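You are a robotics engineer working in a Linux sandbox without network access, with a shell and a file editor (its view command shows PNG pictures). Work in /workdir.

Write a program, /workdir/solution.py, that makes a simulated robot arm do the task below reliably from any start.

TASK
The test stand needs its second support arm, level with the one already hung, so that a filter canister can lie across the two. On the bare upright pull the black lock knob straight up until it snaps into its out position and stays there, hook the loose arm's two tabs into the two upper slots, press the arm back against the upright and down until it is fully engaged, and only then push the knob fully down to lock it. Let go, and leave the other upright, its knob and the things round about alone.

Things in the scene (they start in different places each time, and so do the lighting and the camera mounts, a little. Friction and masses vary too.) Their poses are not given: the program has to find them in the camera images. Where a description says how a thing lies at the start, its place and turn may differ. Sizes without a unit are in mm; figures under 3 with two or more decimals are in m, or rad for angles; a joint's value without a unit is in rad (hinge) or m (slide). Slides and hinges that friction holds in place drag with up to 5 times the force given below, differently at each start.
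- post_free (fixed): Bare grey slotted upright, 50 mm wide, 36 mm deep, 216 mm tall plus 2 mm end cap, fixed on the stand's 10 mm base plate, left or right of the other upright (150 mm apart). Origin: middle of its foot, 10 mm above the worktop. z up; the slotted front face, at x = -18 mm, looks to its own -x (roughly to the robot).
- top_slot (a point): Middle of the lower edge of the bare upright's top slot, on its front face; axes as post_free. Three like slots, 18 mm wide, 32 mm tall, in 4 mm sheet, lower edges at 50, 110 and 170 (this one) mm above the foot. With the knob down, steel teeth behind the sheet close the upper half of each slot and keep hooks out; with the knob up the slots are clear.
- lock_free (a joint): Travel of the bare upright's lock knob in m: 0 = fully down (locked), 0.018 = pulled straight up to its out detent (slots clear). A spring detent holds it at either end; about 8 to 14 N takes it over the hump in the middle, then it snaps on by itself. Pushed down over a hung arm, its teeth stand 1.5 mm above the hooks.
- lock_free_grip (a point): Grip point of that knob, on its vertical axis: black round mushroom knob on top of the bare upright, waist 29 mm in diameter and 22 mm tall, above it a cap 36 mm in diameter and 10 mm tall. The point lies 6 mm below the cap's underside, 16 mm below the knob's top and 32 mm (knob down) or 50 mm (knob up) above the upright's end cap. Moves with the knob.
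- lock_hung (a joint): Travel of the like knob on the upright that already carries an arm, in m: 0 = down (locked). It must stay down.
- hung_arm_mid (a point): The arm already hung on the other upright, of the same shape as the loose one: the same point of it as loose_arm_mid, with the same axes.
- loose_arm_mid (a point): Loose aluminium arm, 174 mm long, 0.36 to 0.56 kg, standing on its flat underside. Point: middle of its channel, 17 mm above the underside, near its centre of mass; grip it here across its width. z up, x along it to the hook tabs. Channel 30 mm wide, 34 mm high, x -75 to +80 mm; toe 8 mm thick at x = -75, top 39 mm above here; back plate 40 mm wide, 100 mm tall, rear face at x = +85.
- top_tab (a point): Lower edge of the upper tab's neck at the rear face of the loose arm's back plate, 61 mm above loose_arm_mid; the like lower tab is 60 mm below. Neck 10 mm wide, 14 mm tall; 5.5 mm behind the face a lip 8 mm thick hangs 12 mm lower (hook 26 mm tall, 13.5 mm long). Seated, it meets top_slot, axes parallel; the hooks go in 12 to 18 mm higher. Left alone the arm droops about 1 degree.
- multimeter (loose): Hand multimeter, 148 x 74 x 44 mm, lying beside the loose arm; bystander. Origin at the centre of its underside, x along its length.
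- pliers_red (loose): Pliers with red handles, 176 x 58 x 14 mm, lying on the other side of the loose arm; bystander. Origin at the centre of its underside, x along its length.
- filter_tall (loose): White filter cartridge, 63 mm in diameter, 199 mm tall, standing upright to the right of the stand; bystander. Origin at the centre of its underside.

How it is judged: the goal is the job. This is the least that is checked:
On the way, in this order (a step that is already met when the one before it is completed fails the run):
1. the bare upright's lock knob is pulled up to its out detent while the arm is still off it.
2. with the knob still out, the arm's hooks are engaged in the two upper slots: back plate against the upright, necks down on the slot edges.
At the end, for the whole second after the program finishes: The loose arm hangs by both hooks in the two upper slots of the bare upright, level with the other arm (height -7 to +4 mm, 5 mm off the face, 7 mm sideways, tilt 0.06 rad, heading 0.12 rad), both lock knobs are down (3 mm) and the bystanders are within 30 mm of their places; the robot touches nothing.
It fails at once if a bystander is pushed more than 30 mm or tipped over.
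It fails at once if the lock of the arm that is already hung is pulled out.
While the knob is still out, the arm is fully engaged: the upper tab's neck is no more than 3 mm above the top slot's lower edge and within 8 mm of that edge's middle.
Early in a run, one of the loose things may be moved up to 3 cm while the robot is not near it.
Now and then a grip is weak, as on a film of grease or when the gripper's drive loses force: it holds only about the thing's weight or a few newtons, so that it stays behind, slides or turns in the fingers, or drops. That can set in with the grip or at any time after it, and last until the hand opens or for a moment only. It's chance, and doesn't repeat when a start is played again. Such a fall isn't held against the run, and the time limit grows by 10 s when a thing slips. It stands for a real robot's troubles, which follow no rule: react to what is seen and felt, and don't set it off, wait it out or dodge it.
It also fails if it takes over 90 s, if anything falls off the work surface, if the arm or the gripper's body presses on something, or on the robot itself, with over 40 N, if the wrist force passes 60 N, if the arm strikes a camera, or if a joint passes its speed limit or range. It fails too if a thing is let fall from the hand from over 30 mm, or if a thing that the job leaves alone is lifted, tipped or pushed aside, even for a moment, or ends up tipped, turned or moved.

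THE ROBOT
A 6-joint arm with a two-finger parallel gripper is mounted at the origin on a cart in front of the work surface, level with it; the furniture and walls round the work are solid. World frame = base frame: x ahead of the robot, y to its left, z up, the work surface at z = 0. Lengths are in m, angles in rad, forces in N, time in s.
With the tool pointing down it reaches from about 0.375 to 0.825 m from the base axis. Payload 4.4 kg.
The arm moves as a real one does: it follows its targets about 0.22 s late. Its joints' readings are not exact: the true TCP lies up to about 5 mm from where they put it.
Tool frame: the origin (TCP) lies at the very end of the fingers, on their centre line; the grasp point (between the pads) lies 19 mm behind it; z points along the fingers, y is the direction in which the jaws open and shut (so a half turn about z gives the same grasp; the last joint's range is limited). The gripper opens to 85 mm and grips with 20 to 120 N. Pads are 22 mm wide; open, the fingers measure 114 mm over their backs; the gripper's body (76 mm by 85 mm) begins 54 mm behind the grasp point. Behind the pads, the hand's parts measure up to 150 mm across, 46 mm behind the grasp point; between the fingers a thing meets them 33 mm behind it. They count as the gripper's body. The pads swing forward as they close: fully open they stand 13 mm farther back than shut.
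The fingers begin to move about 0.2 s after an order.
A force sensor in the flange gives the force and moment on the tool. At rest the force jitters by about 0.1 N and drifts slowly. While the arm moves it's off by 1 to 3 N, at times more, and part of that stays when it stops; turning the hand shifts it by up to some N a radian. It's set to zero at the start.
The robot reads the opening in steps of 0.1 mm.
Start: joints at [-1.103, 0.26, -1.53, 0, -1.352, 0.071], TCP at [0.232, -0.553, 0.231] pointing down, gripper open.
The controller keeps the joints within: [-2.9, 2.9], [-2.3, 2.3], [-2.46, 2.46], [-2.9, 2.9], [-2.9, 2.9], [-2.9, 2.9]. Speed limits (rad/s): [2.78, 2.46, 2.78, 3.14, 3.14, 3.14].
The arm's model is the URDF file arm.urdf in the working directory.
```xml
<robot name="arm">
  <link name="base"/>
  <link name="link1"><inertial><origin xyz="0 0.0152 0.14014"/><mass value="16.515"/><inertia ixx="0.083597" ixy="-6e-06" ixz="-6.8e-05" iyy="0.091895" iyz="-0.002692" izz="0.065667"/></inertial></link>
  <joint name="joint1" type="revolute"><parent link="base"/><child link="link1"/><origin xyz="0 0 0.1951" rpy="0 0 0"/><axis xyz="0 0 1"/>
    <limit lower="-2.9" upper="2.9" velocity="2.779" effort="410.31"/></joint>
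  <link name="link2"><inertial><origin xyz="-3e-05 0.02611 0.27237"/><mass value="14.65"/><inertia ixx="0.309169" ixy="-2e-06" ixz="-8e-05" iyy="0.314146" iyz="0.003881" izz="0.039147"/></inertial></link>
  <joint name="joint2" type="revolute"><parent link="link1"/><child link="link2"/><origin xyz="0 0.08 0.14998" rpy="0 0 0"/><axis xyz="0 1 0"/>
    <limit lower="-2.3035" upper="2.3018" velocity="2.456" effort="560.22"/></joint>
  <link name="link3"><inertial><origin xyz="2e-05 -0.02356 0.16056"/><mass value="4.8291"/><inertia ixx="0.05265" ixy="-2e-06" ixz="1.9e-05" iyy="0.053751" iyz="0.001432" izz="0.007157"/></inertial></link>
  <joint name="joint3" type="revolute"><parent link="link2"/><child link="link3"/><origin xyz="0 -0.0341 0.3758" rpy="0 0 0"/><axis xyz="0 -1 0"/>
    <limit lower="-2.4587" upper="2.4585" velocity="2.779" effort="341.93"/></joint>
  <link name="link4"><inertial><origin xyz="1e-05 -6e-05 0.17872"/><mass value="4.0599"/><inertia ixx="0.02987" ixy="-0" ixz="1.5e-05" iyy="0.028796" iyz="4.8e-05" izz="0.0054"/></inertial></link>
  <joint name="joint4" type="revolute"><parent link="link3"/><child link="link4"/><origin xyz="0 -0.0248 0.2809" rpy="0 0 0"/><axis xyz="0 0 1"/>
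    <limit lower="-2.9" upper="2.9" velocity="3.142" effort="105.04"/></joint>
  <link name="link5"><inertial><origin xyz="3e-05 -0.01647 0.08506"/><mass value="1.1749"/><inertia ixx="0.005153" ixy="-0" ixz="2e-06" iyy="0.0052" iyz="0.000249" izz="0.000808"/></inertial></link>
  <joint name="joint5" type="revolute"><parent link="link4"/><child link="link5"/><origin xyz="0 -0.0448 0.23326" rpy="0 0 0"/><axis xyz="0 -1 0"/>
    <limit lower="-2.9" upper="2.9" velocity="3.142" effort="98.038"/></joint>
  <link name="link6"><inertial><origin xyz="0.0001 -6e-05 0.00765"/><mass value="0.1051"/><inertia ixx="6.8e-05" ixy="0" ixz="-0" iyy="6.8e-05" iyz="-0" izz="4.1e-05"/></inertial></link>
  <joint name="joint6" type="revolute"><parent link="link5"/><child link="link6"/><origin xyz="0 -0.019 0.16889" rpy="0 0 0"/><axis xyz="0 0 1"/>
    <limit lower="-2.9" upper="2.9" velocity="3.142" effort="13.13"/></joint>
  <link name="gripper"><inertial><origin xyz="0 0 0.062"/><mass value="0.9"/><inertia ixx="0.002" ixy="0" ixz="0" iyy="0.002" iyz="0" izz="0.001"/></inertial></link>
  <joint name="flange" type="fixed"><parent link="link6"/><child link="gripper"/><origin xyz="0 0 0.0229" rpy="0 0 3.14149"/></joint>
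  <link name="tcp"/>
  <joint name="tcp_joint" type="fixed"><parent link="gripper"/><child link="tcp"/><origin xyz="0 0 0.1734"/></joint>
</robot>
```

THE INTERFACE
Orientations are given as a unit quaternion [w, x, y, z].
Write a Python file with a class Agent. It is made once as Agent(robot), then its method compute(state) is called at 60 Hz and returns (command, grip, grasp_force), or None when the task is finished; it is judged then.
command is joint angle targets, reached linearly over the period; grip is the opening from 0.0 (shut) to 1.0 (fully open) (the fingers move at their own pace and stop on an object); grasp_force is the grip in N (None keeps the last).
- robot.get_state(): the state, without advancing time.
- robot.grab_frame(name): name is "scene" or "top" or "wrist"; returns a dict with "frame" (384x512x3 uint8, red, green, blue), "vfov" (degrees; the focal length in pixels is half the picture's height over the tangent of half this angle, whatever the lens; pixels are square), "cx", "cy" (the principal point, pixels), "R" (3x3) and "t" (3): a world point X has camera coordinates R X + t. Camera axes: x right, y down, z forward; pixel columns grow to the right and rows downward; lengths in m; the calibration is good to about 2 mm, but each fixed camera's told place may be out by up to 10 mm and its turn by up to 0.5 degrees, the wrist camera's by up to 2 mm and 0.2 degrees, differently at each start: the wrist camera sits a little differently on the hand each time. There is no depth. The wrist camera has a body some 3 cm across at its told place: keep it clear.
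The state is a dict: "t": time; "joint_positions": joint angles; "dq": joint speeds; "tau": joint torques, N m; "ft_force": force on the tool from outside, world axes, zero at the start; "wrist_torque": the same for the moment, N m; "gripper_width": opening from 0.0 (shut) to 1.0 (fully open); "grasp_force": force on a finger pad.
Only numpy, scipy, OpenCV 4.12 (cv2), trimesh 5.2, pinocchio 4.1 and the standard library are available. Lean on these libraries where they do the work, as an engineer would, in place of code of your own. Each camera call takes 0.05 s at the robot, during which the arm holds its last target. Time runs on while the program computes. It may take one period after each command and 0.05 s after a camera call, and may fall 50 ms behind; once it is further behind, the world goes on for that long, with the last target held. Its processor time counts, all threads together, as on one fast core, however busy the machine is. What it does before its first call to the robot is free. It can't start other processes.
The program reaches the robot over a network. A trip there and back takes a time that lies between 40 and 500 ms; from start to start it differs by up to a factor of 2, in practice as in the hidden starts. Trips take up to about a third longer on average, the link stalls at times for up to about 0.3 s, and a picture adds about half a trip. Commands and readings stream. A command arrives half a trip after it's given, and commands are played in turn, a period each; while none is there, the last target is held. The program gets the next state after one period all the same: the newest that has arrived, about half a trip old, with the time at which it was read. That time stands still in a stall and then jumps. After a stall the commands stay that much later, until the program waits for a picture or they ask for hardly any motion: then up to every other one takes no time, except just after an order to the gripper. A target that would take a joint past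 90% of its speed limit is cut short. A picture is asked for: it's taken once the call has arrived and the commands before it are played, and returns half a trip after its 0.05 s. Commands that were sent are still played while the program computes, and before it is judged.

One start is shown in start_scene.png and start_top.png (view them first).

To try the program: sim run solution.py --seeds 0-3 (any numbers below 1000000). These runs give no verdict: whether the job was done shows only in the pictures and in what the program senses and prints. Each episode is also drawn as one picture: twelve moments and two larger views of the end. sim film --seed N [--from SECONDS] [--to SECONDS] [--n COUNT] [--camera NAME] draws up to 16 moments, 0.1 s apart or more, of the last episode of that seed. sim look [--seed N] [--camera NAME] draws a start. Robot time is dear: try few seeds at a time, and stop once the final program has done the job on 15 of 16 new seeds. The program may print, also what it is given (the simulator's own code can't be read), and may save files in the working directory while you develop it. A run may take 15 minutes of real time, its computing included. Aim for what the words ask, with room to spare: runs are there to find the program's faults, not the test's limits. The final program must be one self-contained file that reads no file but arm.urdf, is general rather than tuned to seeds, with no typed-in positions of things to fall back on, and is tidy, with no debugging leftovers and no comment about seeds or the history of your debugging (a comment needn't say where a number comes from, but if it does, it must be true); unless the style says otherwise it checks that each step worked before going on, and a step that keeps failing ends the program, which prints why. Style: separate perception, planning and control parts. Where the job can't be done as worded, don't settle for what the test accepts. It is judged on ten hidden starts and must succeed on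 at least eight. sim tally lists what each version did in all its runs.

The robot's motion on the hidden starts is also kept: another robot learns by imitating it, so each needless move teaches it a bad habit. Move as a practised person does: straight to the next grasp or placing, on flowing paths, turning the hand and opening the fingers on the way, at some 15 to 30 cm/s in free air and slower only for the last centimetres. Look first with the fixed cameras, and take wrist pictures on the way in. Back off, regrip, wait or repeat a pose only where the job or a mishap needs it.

View /workdir/start_scene.png

View /workdir/start_top.png

```bash
cd /workdir; ls -la; sim --help; sim run --help; sim look --help; sim film --help; nproc; python -V; cat arm.urdf | head -5
```

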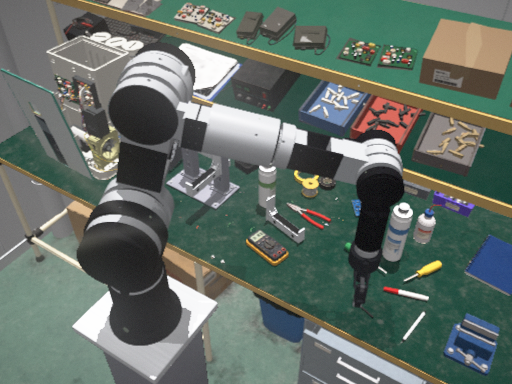

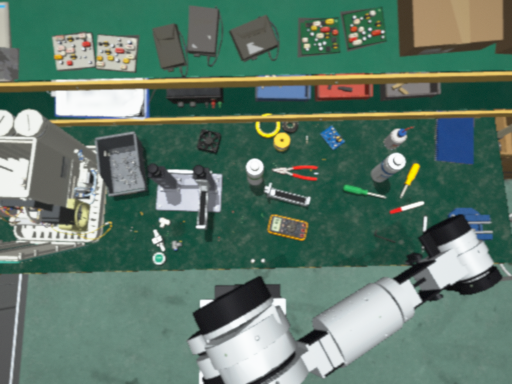

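```text
total 624
drwxr-xr-x  3 agent agent   4096 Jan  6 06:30 .
drwxr-xr-x 23 root  root    4096 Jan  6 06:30 ..
-rw-r--r--  1 agent agent   3039 Jan  1  1970 arm.urdf
drwxr-xr-x  2 agent agent   4096 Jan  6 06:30 pics
-rw-r--r--  1 agent agent 343390 Jan  1  1970 start_scene.png
-rw-r--r--  1 agent agent 278340 Jan  1  1970 start_top.png
usage: sim [-h] {run,look,film,tally} ...

positional arguments:
  {run,look,film,tally}

options:
  -h, --help            show this help message and exit
usage: sim run [-h] [--seeds SEEDS] [--film] program

positional arguments:
  program

options:
  -h, --help     show this help message and exit
  --seeds SEEDS
  --film
usage: sim look [-h] [--seed SEED] [--camera CAMERA]

options:
  -h, --help       show this help message and exit
  --seed SEED
  --camera CAMERA
usage: sim film [-h] [--seed SEED] [--from START] [--to STOP] [--n N]
                [--camera CAMERA]

options:
  -h, --help       show this help message and exit
  --seed SEED
  --from START
  --to STOP
  --n N
  --camera CAMERA
4
Python 3.13.15
<robot name="arm">
  <link name="base"/>
  <link name="link1"><inertial><origin xyz="0 0.0152 0.14014"/><mass value="16.515"/><inertia ixx="0.083597" ixy="-6e-06" ixz="-6.8e-05" iyy="0.091895" iyz="-0.002692" izz="0.065667"/></inertial></link>
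  <joint name="joint1" type="revolute"><parent link="base"/><child link="link1"/><origin xyz="0 0 0.1951" rpy="0 0 0"/><axis xyz="0 0 1"/>
    <limit lower="-2.9" upper="2.9" velocity="2.779" effort="410.31"/></joint>
```

```bash
cd /workdir; ls pics; for s in 0 1 2 3; do sim look --seed $s; done; sim look --seed 0 --camera wrist; sim look --seed 0 --camera top; ls pics; sim tally
```

```text
picture: /workdir/pics/look_1.png
picture: /workdir/pics/look_2.png
picture: /workdir/pics/look_3.png
picture: /workdir/pics/look_4.png
picture: /workdir/pics/look_5.png
picture: /workdir/pics/look_6.png
look_1.png
look_2.png
look_3.png
look_4.png
look_5.png
look_6.png
no runs yet
```

View /workdir/pics/look_1.png

View /workdir/pics/look_2.png

View /workdir/pics/look_5.png

View /workdir/pics/look_6.png

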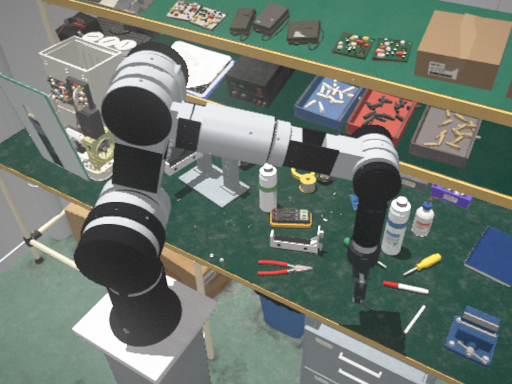

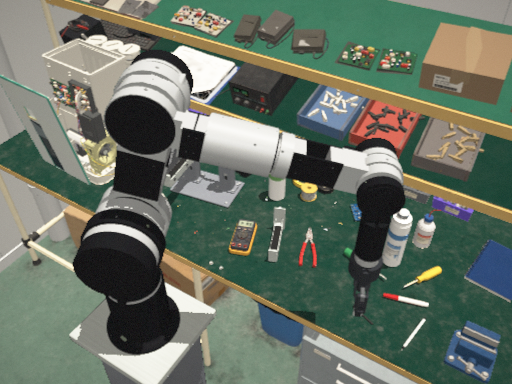

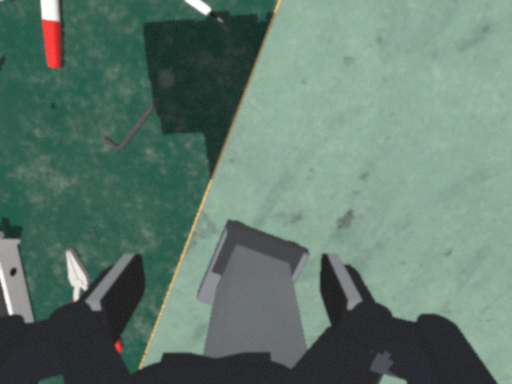

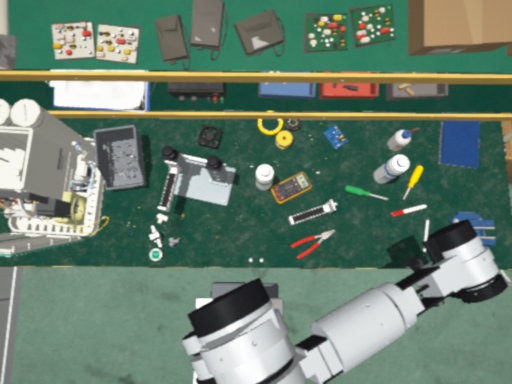

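```bash
mkdir -p /workdir/dev /workdir/data; cd /workdir; cat > dev/grab.py <<'E'
import numpy as np, pickle, os, time, hashlib
class Agent:
    def __init__(s, robot): s.r=robot
    def compute(s, st):
        d={'state':st}
        for n in ['top','scene','wrist']:
            d[n]=s.r.grab_frame(n); print(n,s.r.get_state()['t'])
        k=len([f for f in os.listdir('/workdir/data') if f.startswith('start')])
        pickle.dump(d,open(f'/workdir/data/start_{k:03d}_{os.getpid()}.pkl','wb'))
        print(k, st)
        for n in ['top','scene','wrist']:
            f=d[n]; print(n,f['vfov'],f['cx'],f['cy'],-np.array(f['R']).T@f['t'],np.round(f['R'],3).tolist(), f.keys())
        return None
E
time sim run dev/grab.py --seeds 0; ls data
```

```text
seed 0: ran (1.67 s)
  peaks (forces smoothed over 0.04 s; joint_speed as a share of its limit): {'wrist_N': 0.04, 'joint_speed': 0.0}
  printed:
    top 0.1
    scene 0.2083
    wrist 0.3583
    0 {'t': 0.0, 'joint_positions': array([-1.10281551e+00,  2.60500410e-01, -1.53041713e+00,  8.30866071e-05,
           -1.35169912e+00,  7.12596198e-02]), 'dq': array([ 0.00040913, -0.00014568, -0.00151227, -0.00025601,  0.00087784,
            0.00018703]), 'tau': array([ 9.61590835e-04, -7.29094802e+01,  3.59278934e+01, -1.32609871e+00,
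           -1.85208613e-02,  4.85229463e-03]), 'ft_force': array([0., 0., 0.]), 'wrist_torque': array([-6.49132155e-05, -9.13349680e-04,  5.52494720e-04]), 'grasp_force': 0.0, 'gripper_width': 0.9993676814988289}
    top 53.199902828326195 256.0138341665411 190.50603497724296 [ 0.29531689 -0.05668688  1.46160605] [[-0.0, -1.0, 0.002], [-0.984, -0.0, -0.177], [0.177, -0.002, -0.984]] dict_keys(['frame', 'vfov', 'cx', 'cy', 'R', 't'])
    scene 41.79272925334702 254.9905341814671 187.2402129946864 [-0.56771804 -0.75966782  1.29565943] [[0.51, -0.86, -0.029], [-0.586, -0.323, -0.743], [0.63, 0.396, -0.668]] dict_keys(['frame', 'vfov', 'cx', 'cy', 'R', 't'])
    wrist 64.58559891983819 255.07425334311185 193.87907047761294 [ 0.25156065 -0.63042975  0.37273794] [[-0.922, -0.387, 0.0], [-0.368, 0.876, 0.312], [-0.121, 0.287, -0.95]] dict_keys(['frame', 'vfov', 'cx', 'cy', 'R', 't'])
1 run
start_000_1004.pkl

real	0m9.786s
user	0m0.050s
sys	0m0.049s
```

```bash
cd /workdir; sim run dev/grab.py --seeds 1-15 | grep -E "seed|    top|    wrist" | cut -c1-150; ls data pics
```

```text
seed 1: ran (1.67 s)
    top 0.0917
    wrist 0.3417
    top 53.199902828326195 256.0138341665411 190.50603497724296 [ 0.29014602 -0.06586754  1.45394632] [[-0.019, -1.0, 0.001], [-0.988, 0.019, -0.153],
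    wrist 64.58559891983819 255.07425334311185 193.87907047761294 [ 0.25156166 -0.63042949  0.37273872] [[-0.922, -0.387, 0.0], [-0.368, 0.876, 0.312]
seed 2: ran (1.79 s)
    top 0.2167
    wrist 0.4583
    top 53.199902828326195 256.0138341665411 190.50603497724296 [ 0.27992451 -0.07530503  1.48728429] [[-0.03, -1.0, -0.009], [-0.984, 0.031, -0.174],
    wrist 64.58559891983819 255.07425334311185 193.87907047761294 [ 0.25156089 -0.63042823  0.37274032] [[-0.922, -0.387, 0.0], [-0.368, 0.876, 0.312]
seed 3: ran (1.65 s)
    top 0.1
    wrist 0.3333
    top 53.199902828326195 256.0138341665411 190.50603497724296 [ 0.29470938 -0.07548213  1.48135736] [[-0.012, -1.0, -0.003], [-0.987, 0.012, -0.16],
    wrist 64.58559891983819 255.07425334311185 193.87907047761294 [ 0.25156072 -0.63042951  0.37273832] [[-0.922, -0.387, 0.0], [-0.368, 0.876, 0.312]
seed 4: ran (1.69 s)
    top 0.1083
    wrist 0.3667
    top 53.199902828326195 256.0138341665411 190.50603497724296 [ 0.29315637 -0.06824156  1.4487958 ] [[-0.035, -0.999, 0.003], [-0.983, 0.034, -0.179
    wrist 64.58559891983819 255.07425334311185 193.87907047761294 [ 0.25156239 -0.63042975  0.37273866] [[-0.922, -0.387, 0.0], [-0.368, 0.876, 0.312]
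seed 5: ran (1.92 s)
    top 0.1
    wrist 0.5917
    top 53.199902828326195 256.0138341665411 190.50603497724296 [ 0.26883215 -0.06878178  1.47997926] [[-0.022, -1.0, 0.001], [-0.982, 0.022, -0.185],
    wrist 64.58559891983819 255.07425334311185 193.87907047761294 [ 0.25156019 -0.63042845  0.37273979] [[-0.922, -0.387, 0.0], [-0.368, 0.876, 0.312]
seed 6: ran (1.7 s)
    top 0.1
    wrist 0.375
    top 53.199902828326195 256.0138341665411 190.50603497724296 [ 0.27484346 -0.08650693  1.48373866] [[0.025, -1.0, 0.001], [-0.985, -0.025, -0.171],
    wrist 64.58559891983819 255.07425334311185 193.87907047761294 [ 0.25156149 -0.63042966  0.3727385 ] [[-0.922, -0.387, 0.0], [-0.368, 0.876, 0.312]
seed 7: ran (1.65 s)
    top 0.0917
    wrist 0.325
    top 53.199902828326195 256.0138341665411 190.50603497724296 [ 0.29046036 -0.05905591  1.45170315] [[-0.014, -1.0, 0.025], [-0.986, 0.01, -0.165], 
    wrist 64.58559891983819 255.07425334311185 193.87907047761294 [ 0.25156338 -0.63042995  0.37273851] [[-0.922, -0.387, 0.0], [-0.368, 0.876, 0.312]
seed 8: ran (1.66 s)
    top 0.1
    wrist 0.3417
    top 53.199902828326195 256.0138341665411 190.50603497724296 [ 0.26761541 -0.06423691  1.47576179] [[-0.03, -1.0, 0.01], [-0.981, 0.028, -0.189], [
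    wrist 64.58559891983819 255.07425334311185 193.87907047761294 [ 0.25156098 -0.63042846  0.37274005] [[-0.922, -0.387, 0.0], [-0.368, 0.876, 0.312]
seed 9: ran (1.71 s)
    top 0.1
    wrist 0.3833
    top 53.199902828326195 256.0138341665411 190.50603497724296 [ 0.26896588 -0.07133923  1.47977013] [[0.009, -1.0, -0.011], [-0.982, -0.006, -0.189]
    wrist 64.58559891983819 255.07425334311185 193.87907047761294 [ 0.25156119 -0.63042781  0.37274119] [[-0.922, -0.387, 0.0], [-0.368, 0.876, 0.312]
seed 10: ran (1.66 s)
    top 0.1
    wrist 0.3333
    top 53.199902828326195 256.0138341665411 190.50603497724296 [ 0.28174719 -0.07489078  1.48512679] [[-0.03, -1.0, 0.007], [-0.985, 0.028, -0.171], 
    wrist 64.58559891983819 255.07425334311185 193.87907047761294 [ 0.251561   -0.63042924  0.37273881] [[-0.922, -0.387, 0.0], [-0.368, 0.876, 0.312]
seed 11: ran (1.65 s)
    top 0.0917
    wrist 0.3333
    top 53.199902828326195 256.0138341665411 190.50603497724296 [ 0.26756878 -0.07034069  1.45351498] [[0.011, -1.0, 0.001], [-0.981, -0.011, -0.193],
    wrist 64.58559891983819 255.07425334311185 193.87907047761294 [ 0.25156258 -0.6304285   0.37274043] [[-0.922, -0.387, 0.0], [-0.368, 0.876, 0.312]
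seed 12: ran (1.65 s)
    top 0.1
    wrist 0.3333
    top 53.199902828326195 256.0138341665411 190.50603497724296 [ 0.2713144  -0.07602635  1.4838267 ] [[0.022, -1.0, 0.003], [-0.983, -0.022, -0.182],
    wrist 64.58559891983819 255.07425334311185 193.87907047761294 [ 0.25155976 -0.63042913  0.37273857] [[-0.922, -0.387, 0.0], [-0.368, 0.876, 0.312]
seed 13: ran (1.69 s)
    top 0.0917
    wrist 0.3667
    top 53.199902828326195 256.0138341665411 190.50603497724296 [ 0.29253269 -0.08141122  1.46380264] [[-0.02, -1.0, -0.019], [-0.987, 0.022, -0.162],
    wrist 64.58559891983819 255.07425334311185 193.87907047761294 [ 0.25156135 -0.63042762  0.37274152] [[-0.922, -0.387, 0.0], [-0.368, 0.876, 0.312]
seed 14: ran (1.65 s)
    top 0.1
    wrist 0.325
    top 53.199902828326195 256.0138341665411 190.50603497724296 [ 0.26799107 -0.06948291  1.453997  ] [[-0.019, -1.0, -0.01], [-0.98, 0.021, -0.197], 
    wrist 64.58559891983819 255.07425334311185 193.87907047761294 [ 0.25156015 -0.6304287   0.37273936] [[-0.922, -0.387, 0.0], [-0.368, 0.876, 0.312]
seed 15: ran (1.65 s)
    top 0.1
    wrist 0.325
    top 53.199902828326195 256.0138341665411 190.50603497724296 [ 0.27453569 -0.08487074  1.45414835] [[-0.005, -1.0, -0.018], [-0.983, 0.008, -0.182]
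    wrist 64.58559891983819 255.07425334311185 193.87907047761294 [ 0.25156077 -0.63043035  0.37273709] [[-0.922, -0.387, 0.0], [-0.368, 0.876, 0.312]
data:
start_000_1004.pkl
start_001_1034.pkl
start_002_1038.pkl
start_003_1037.pkl
start_004_1040.pkl
start_005_1068.pkl
start_006_1071.pkl
start_007_1074.pkl
start_008_1077.pkl
start_009_1103.pkl
start_010_1106.pkl
start_011_1100.pkl
start_012_1109.pkl
start_013_1135.pkl
start_014_1132.pkl
start_015_1138.pkl

pics:
look_1.png
look_2.png
look_3.png
look_4.png
look_5.png
look_6.png
```

```bash
cd /workdir; cat > dev/mont.py <<'E'
import pickle,glob,cv2,numpy as np
fs=sorted(glob.glob('data/start*'))
ims=[]
for f in fs:
    d=pickle.load(open(f,'rb')); im=d['top']['frame'][110:280,120:370]
    im=cv2.resize(im,None,fx=2,fy=2,interpolation=cv2.INTER_CUBIC); cv2.putText(im,f[11:14],(5,20),0,.7,(255,255,0),2); ims.append(im)
M=np.vstack([np.hstack(ims[i*4:i*4+4]) for i in range(4)])
cv2.imwrite('pics/m.png',M[...,::-1])
d=pickle.load(open(fs[0],'rb'))
cv2.imwrite('pics/z.png',cv2.resize(d['top']['frame'][110:280,120:370],None,fx=6,fy=6,interpolation=cv2.INTER_CUBIC)[...,::-1])
E
python dev/mont.py
```

View /workdir/pics/m.png

View /workdir/pics/z.png

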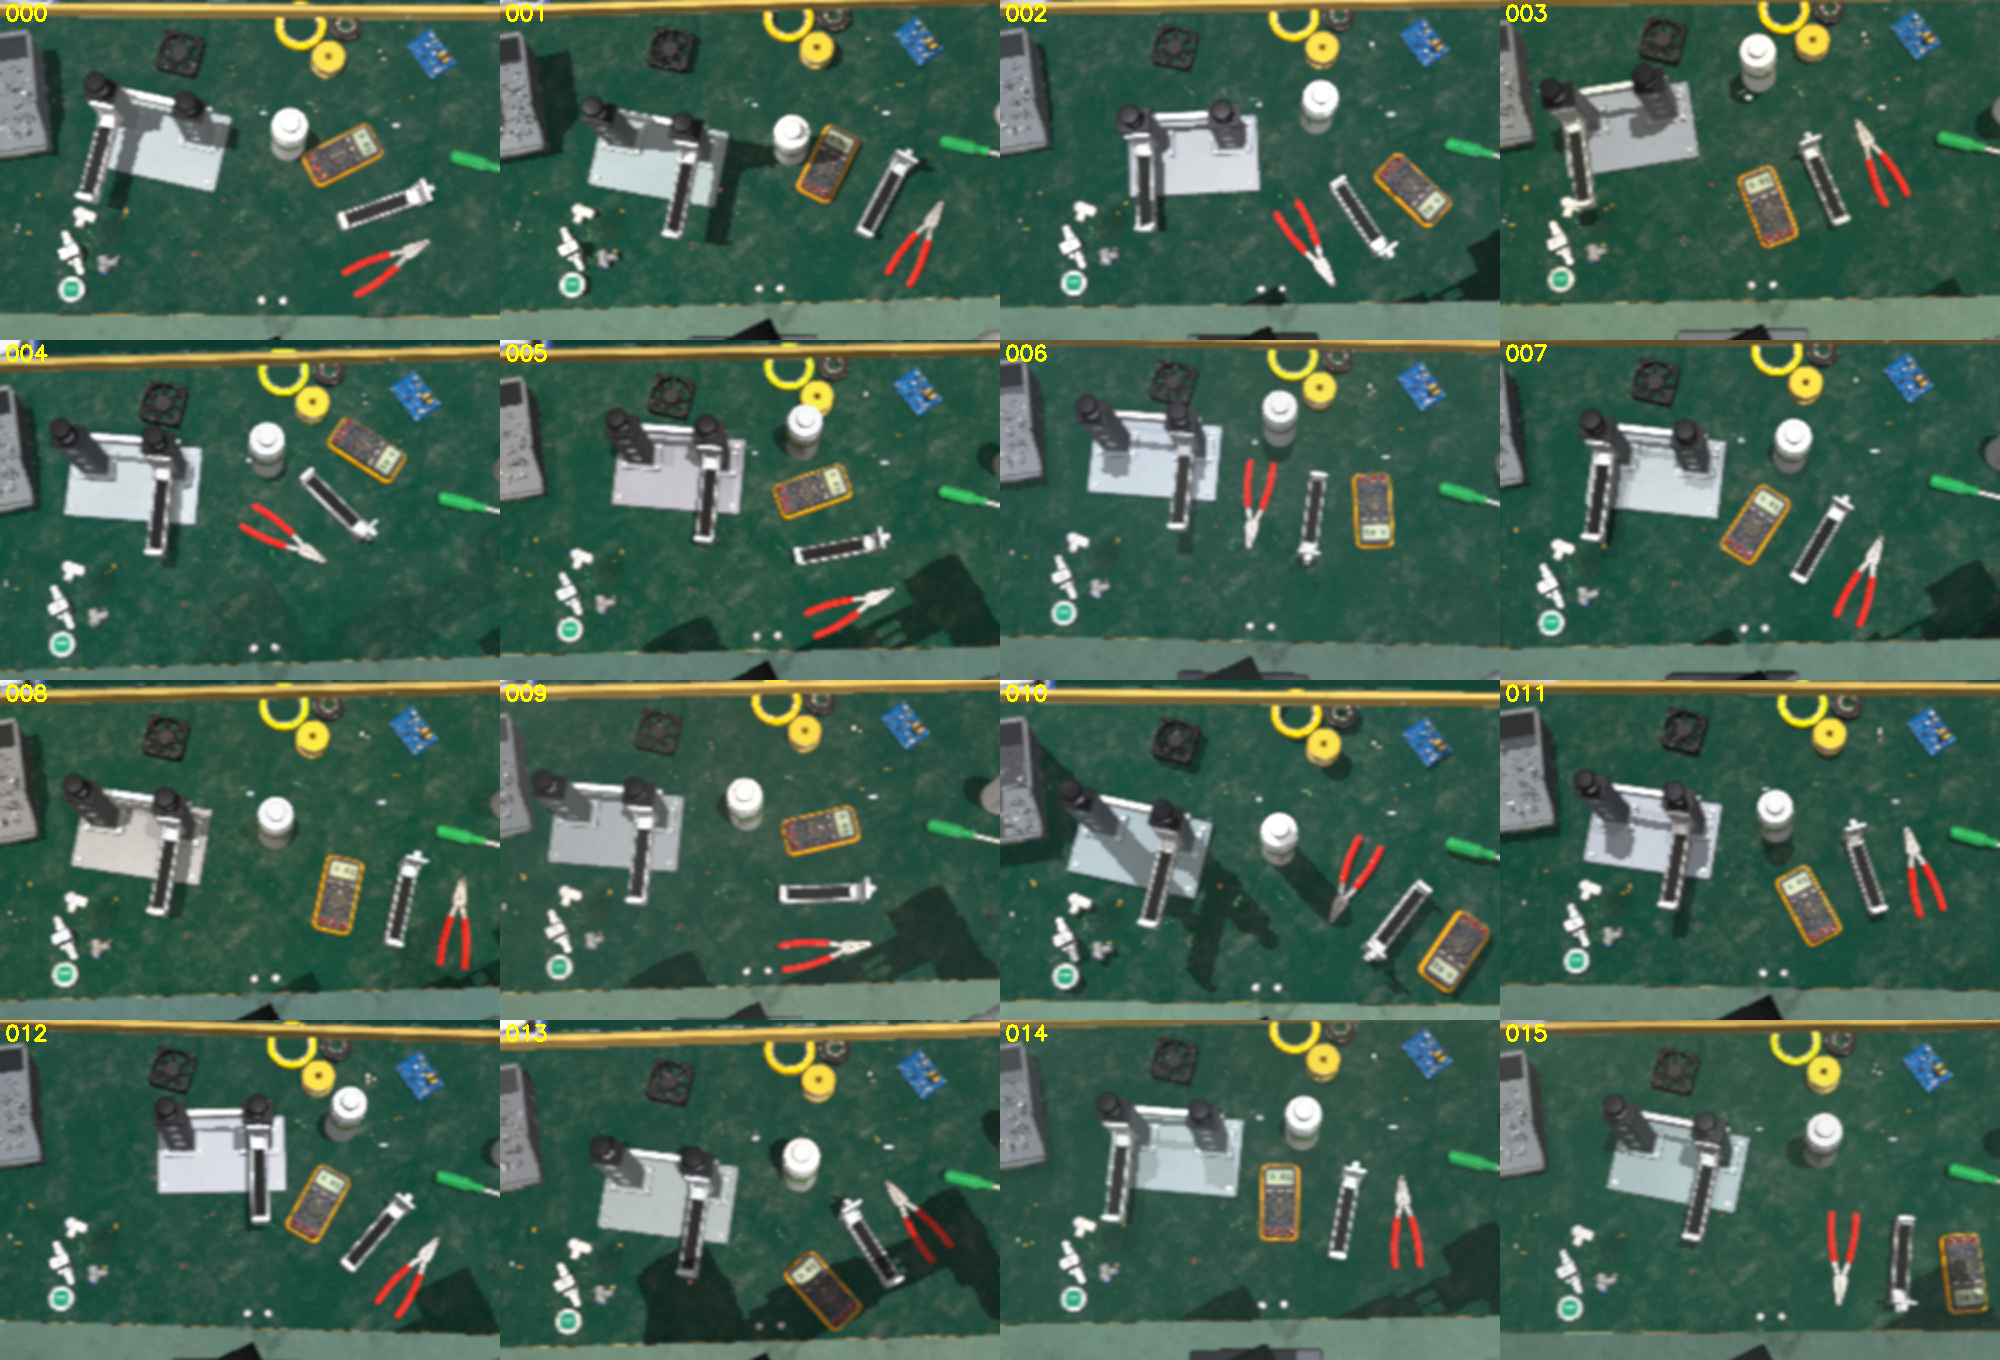

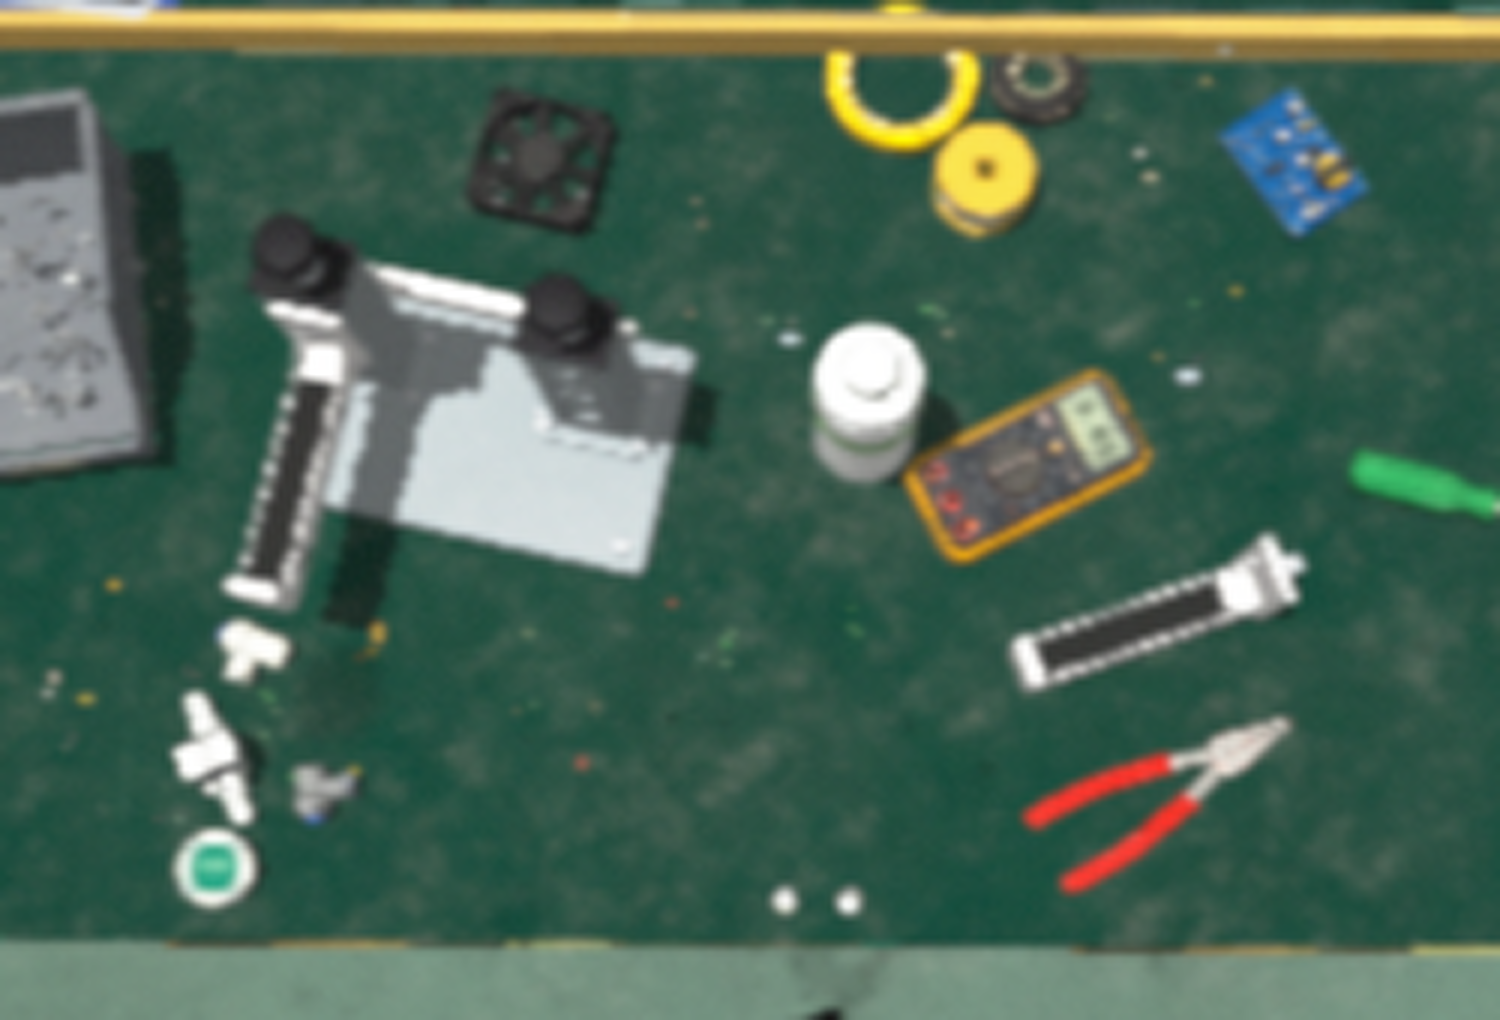

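```bash
cd /workdir; cat > dev/geo.py <<'E'
import pickle,glob,cv2,numpy as np,pinocchio as pin
np.set_printoptions(precision=4,suppress=True)
fs=sorted(glob.glob('data/start*'))
d=pickle.load(open(fs[0],'rb'))
m=pin.buildModelFromUrdf('arm.urdf');D=m.createData();pin.framesForwardKinematics(m,D,d['state']['joint_positions'])
T=D.oMf[m.getFrameId('tcp')].homogeneous;print(T)
w=d['wrist'];C=np.eye(4);C[:3,:3]=w['R'];C[:3,3]=w['t']
print(np.linalg.inv(T)@np.linalg.inv(C))
for n in ['top','scene','wrist']:
    cv2.imwrite(f'pics/{n}.png',cv2.resize(d[n]['frame'],None,fx=3,fy=3,interpolation=cv2.INTER_CUBIC)[...,::-1])
E
python dev/geo.py
```

View /workdir/pics/top.png

View /workdir/pics/scene.png

```text
[[ 0.3865 -0.9223 -0.0004  0.2317]
 [-0.9223 -0.3865  0.001  -0.5531]
 [-0.001  -0.     -1.      0.2307]
 [ 0.      0.      0.      1.    ]]
[[ 0.0007 -0.9505 -0.3108  0.0788]
 [ 1.      0.0006  0.0003  0.0116]
 [-0.0001 -0.3108  0.9505 -0.1421]
 [ 0.      0.      0.      1.    ]]
```

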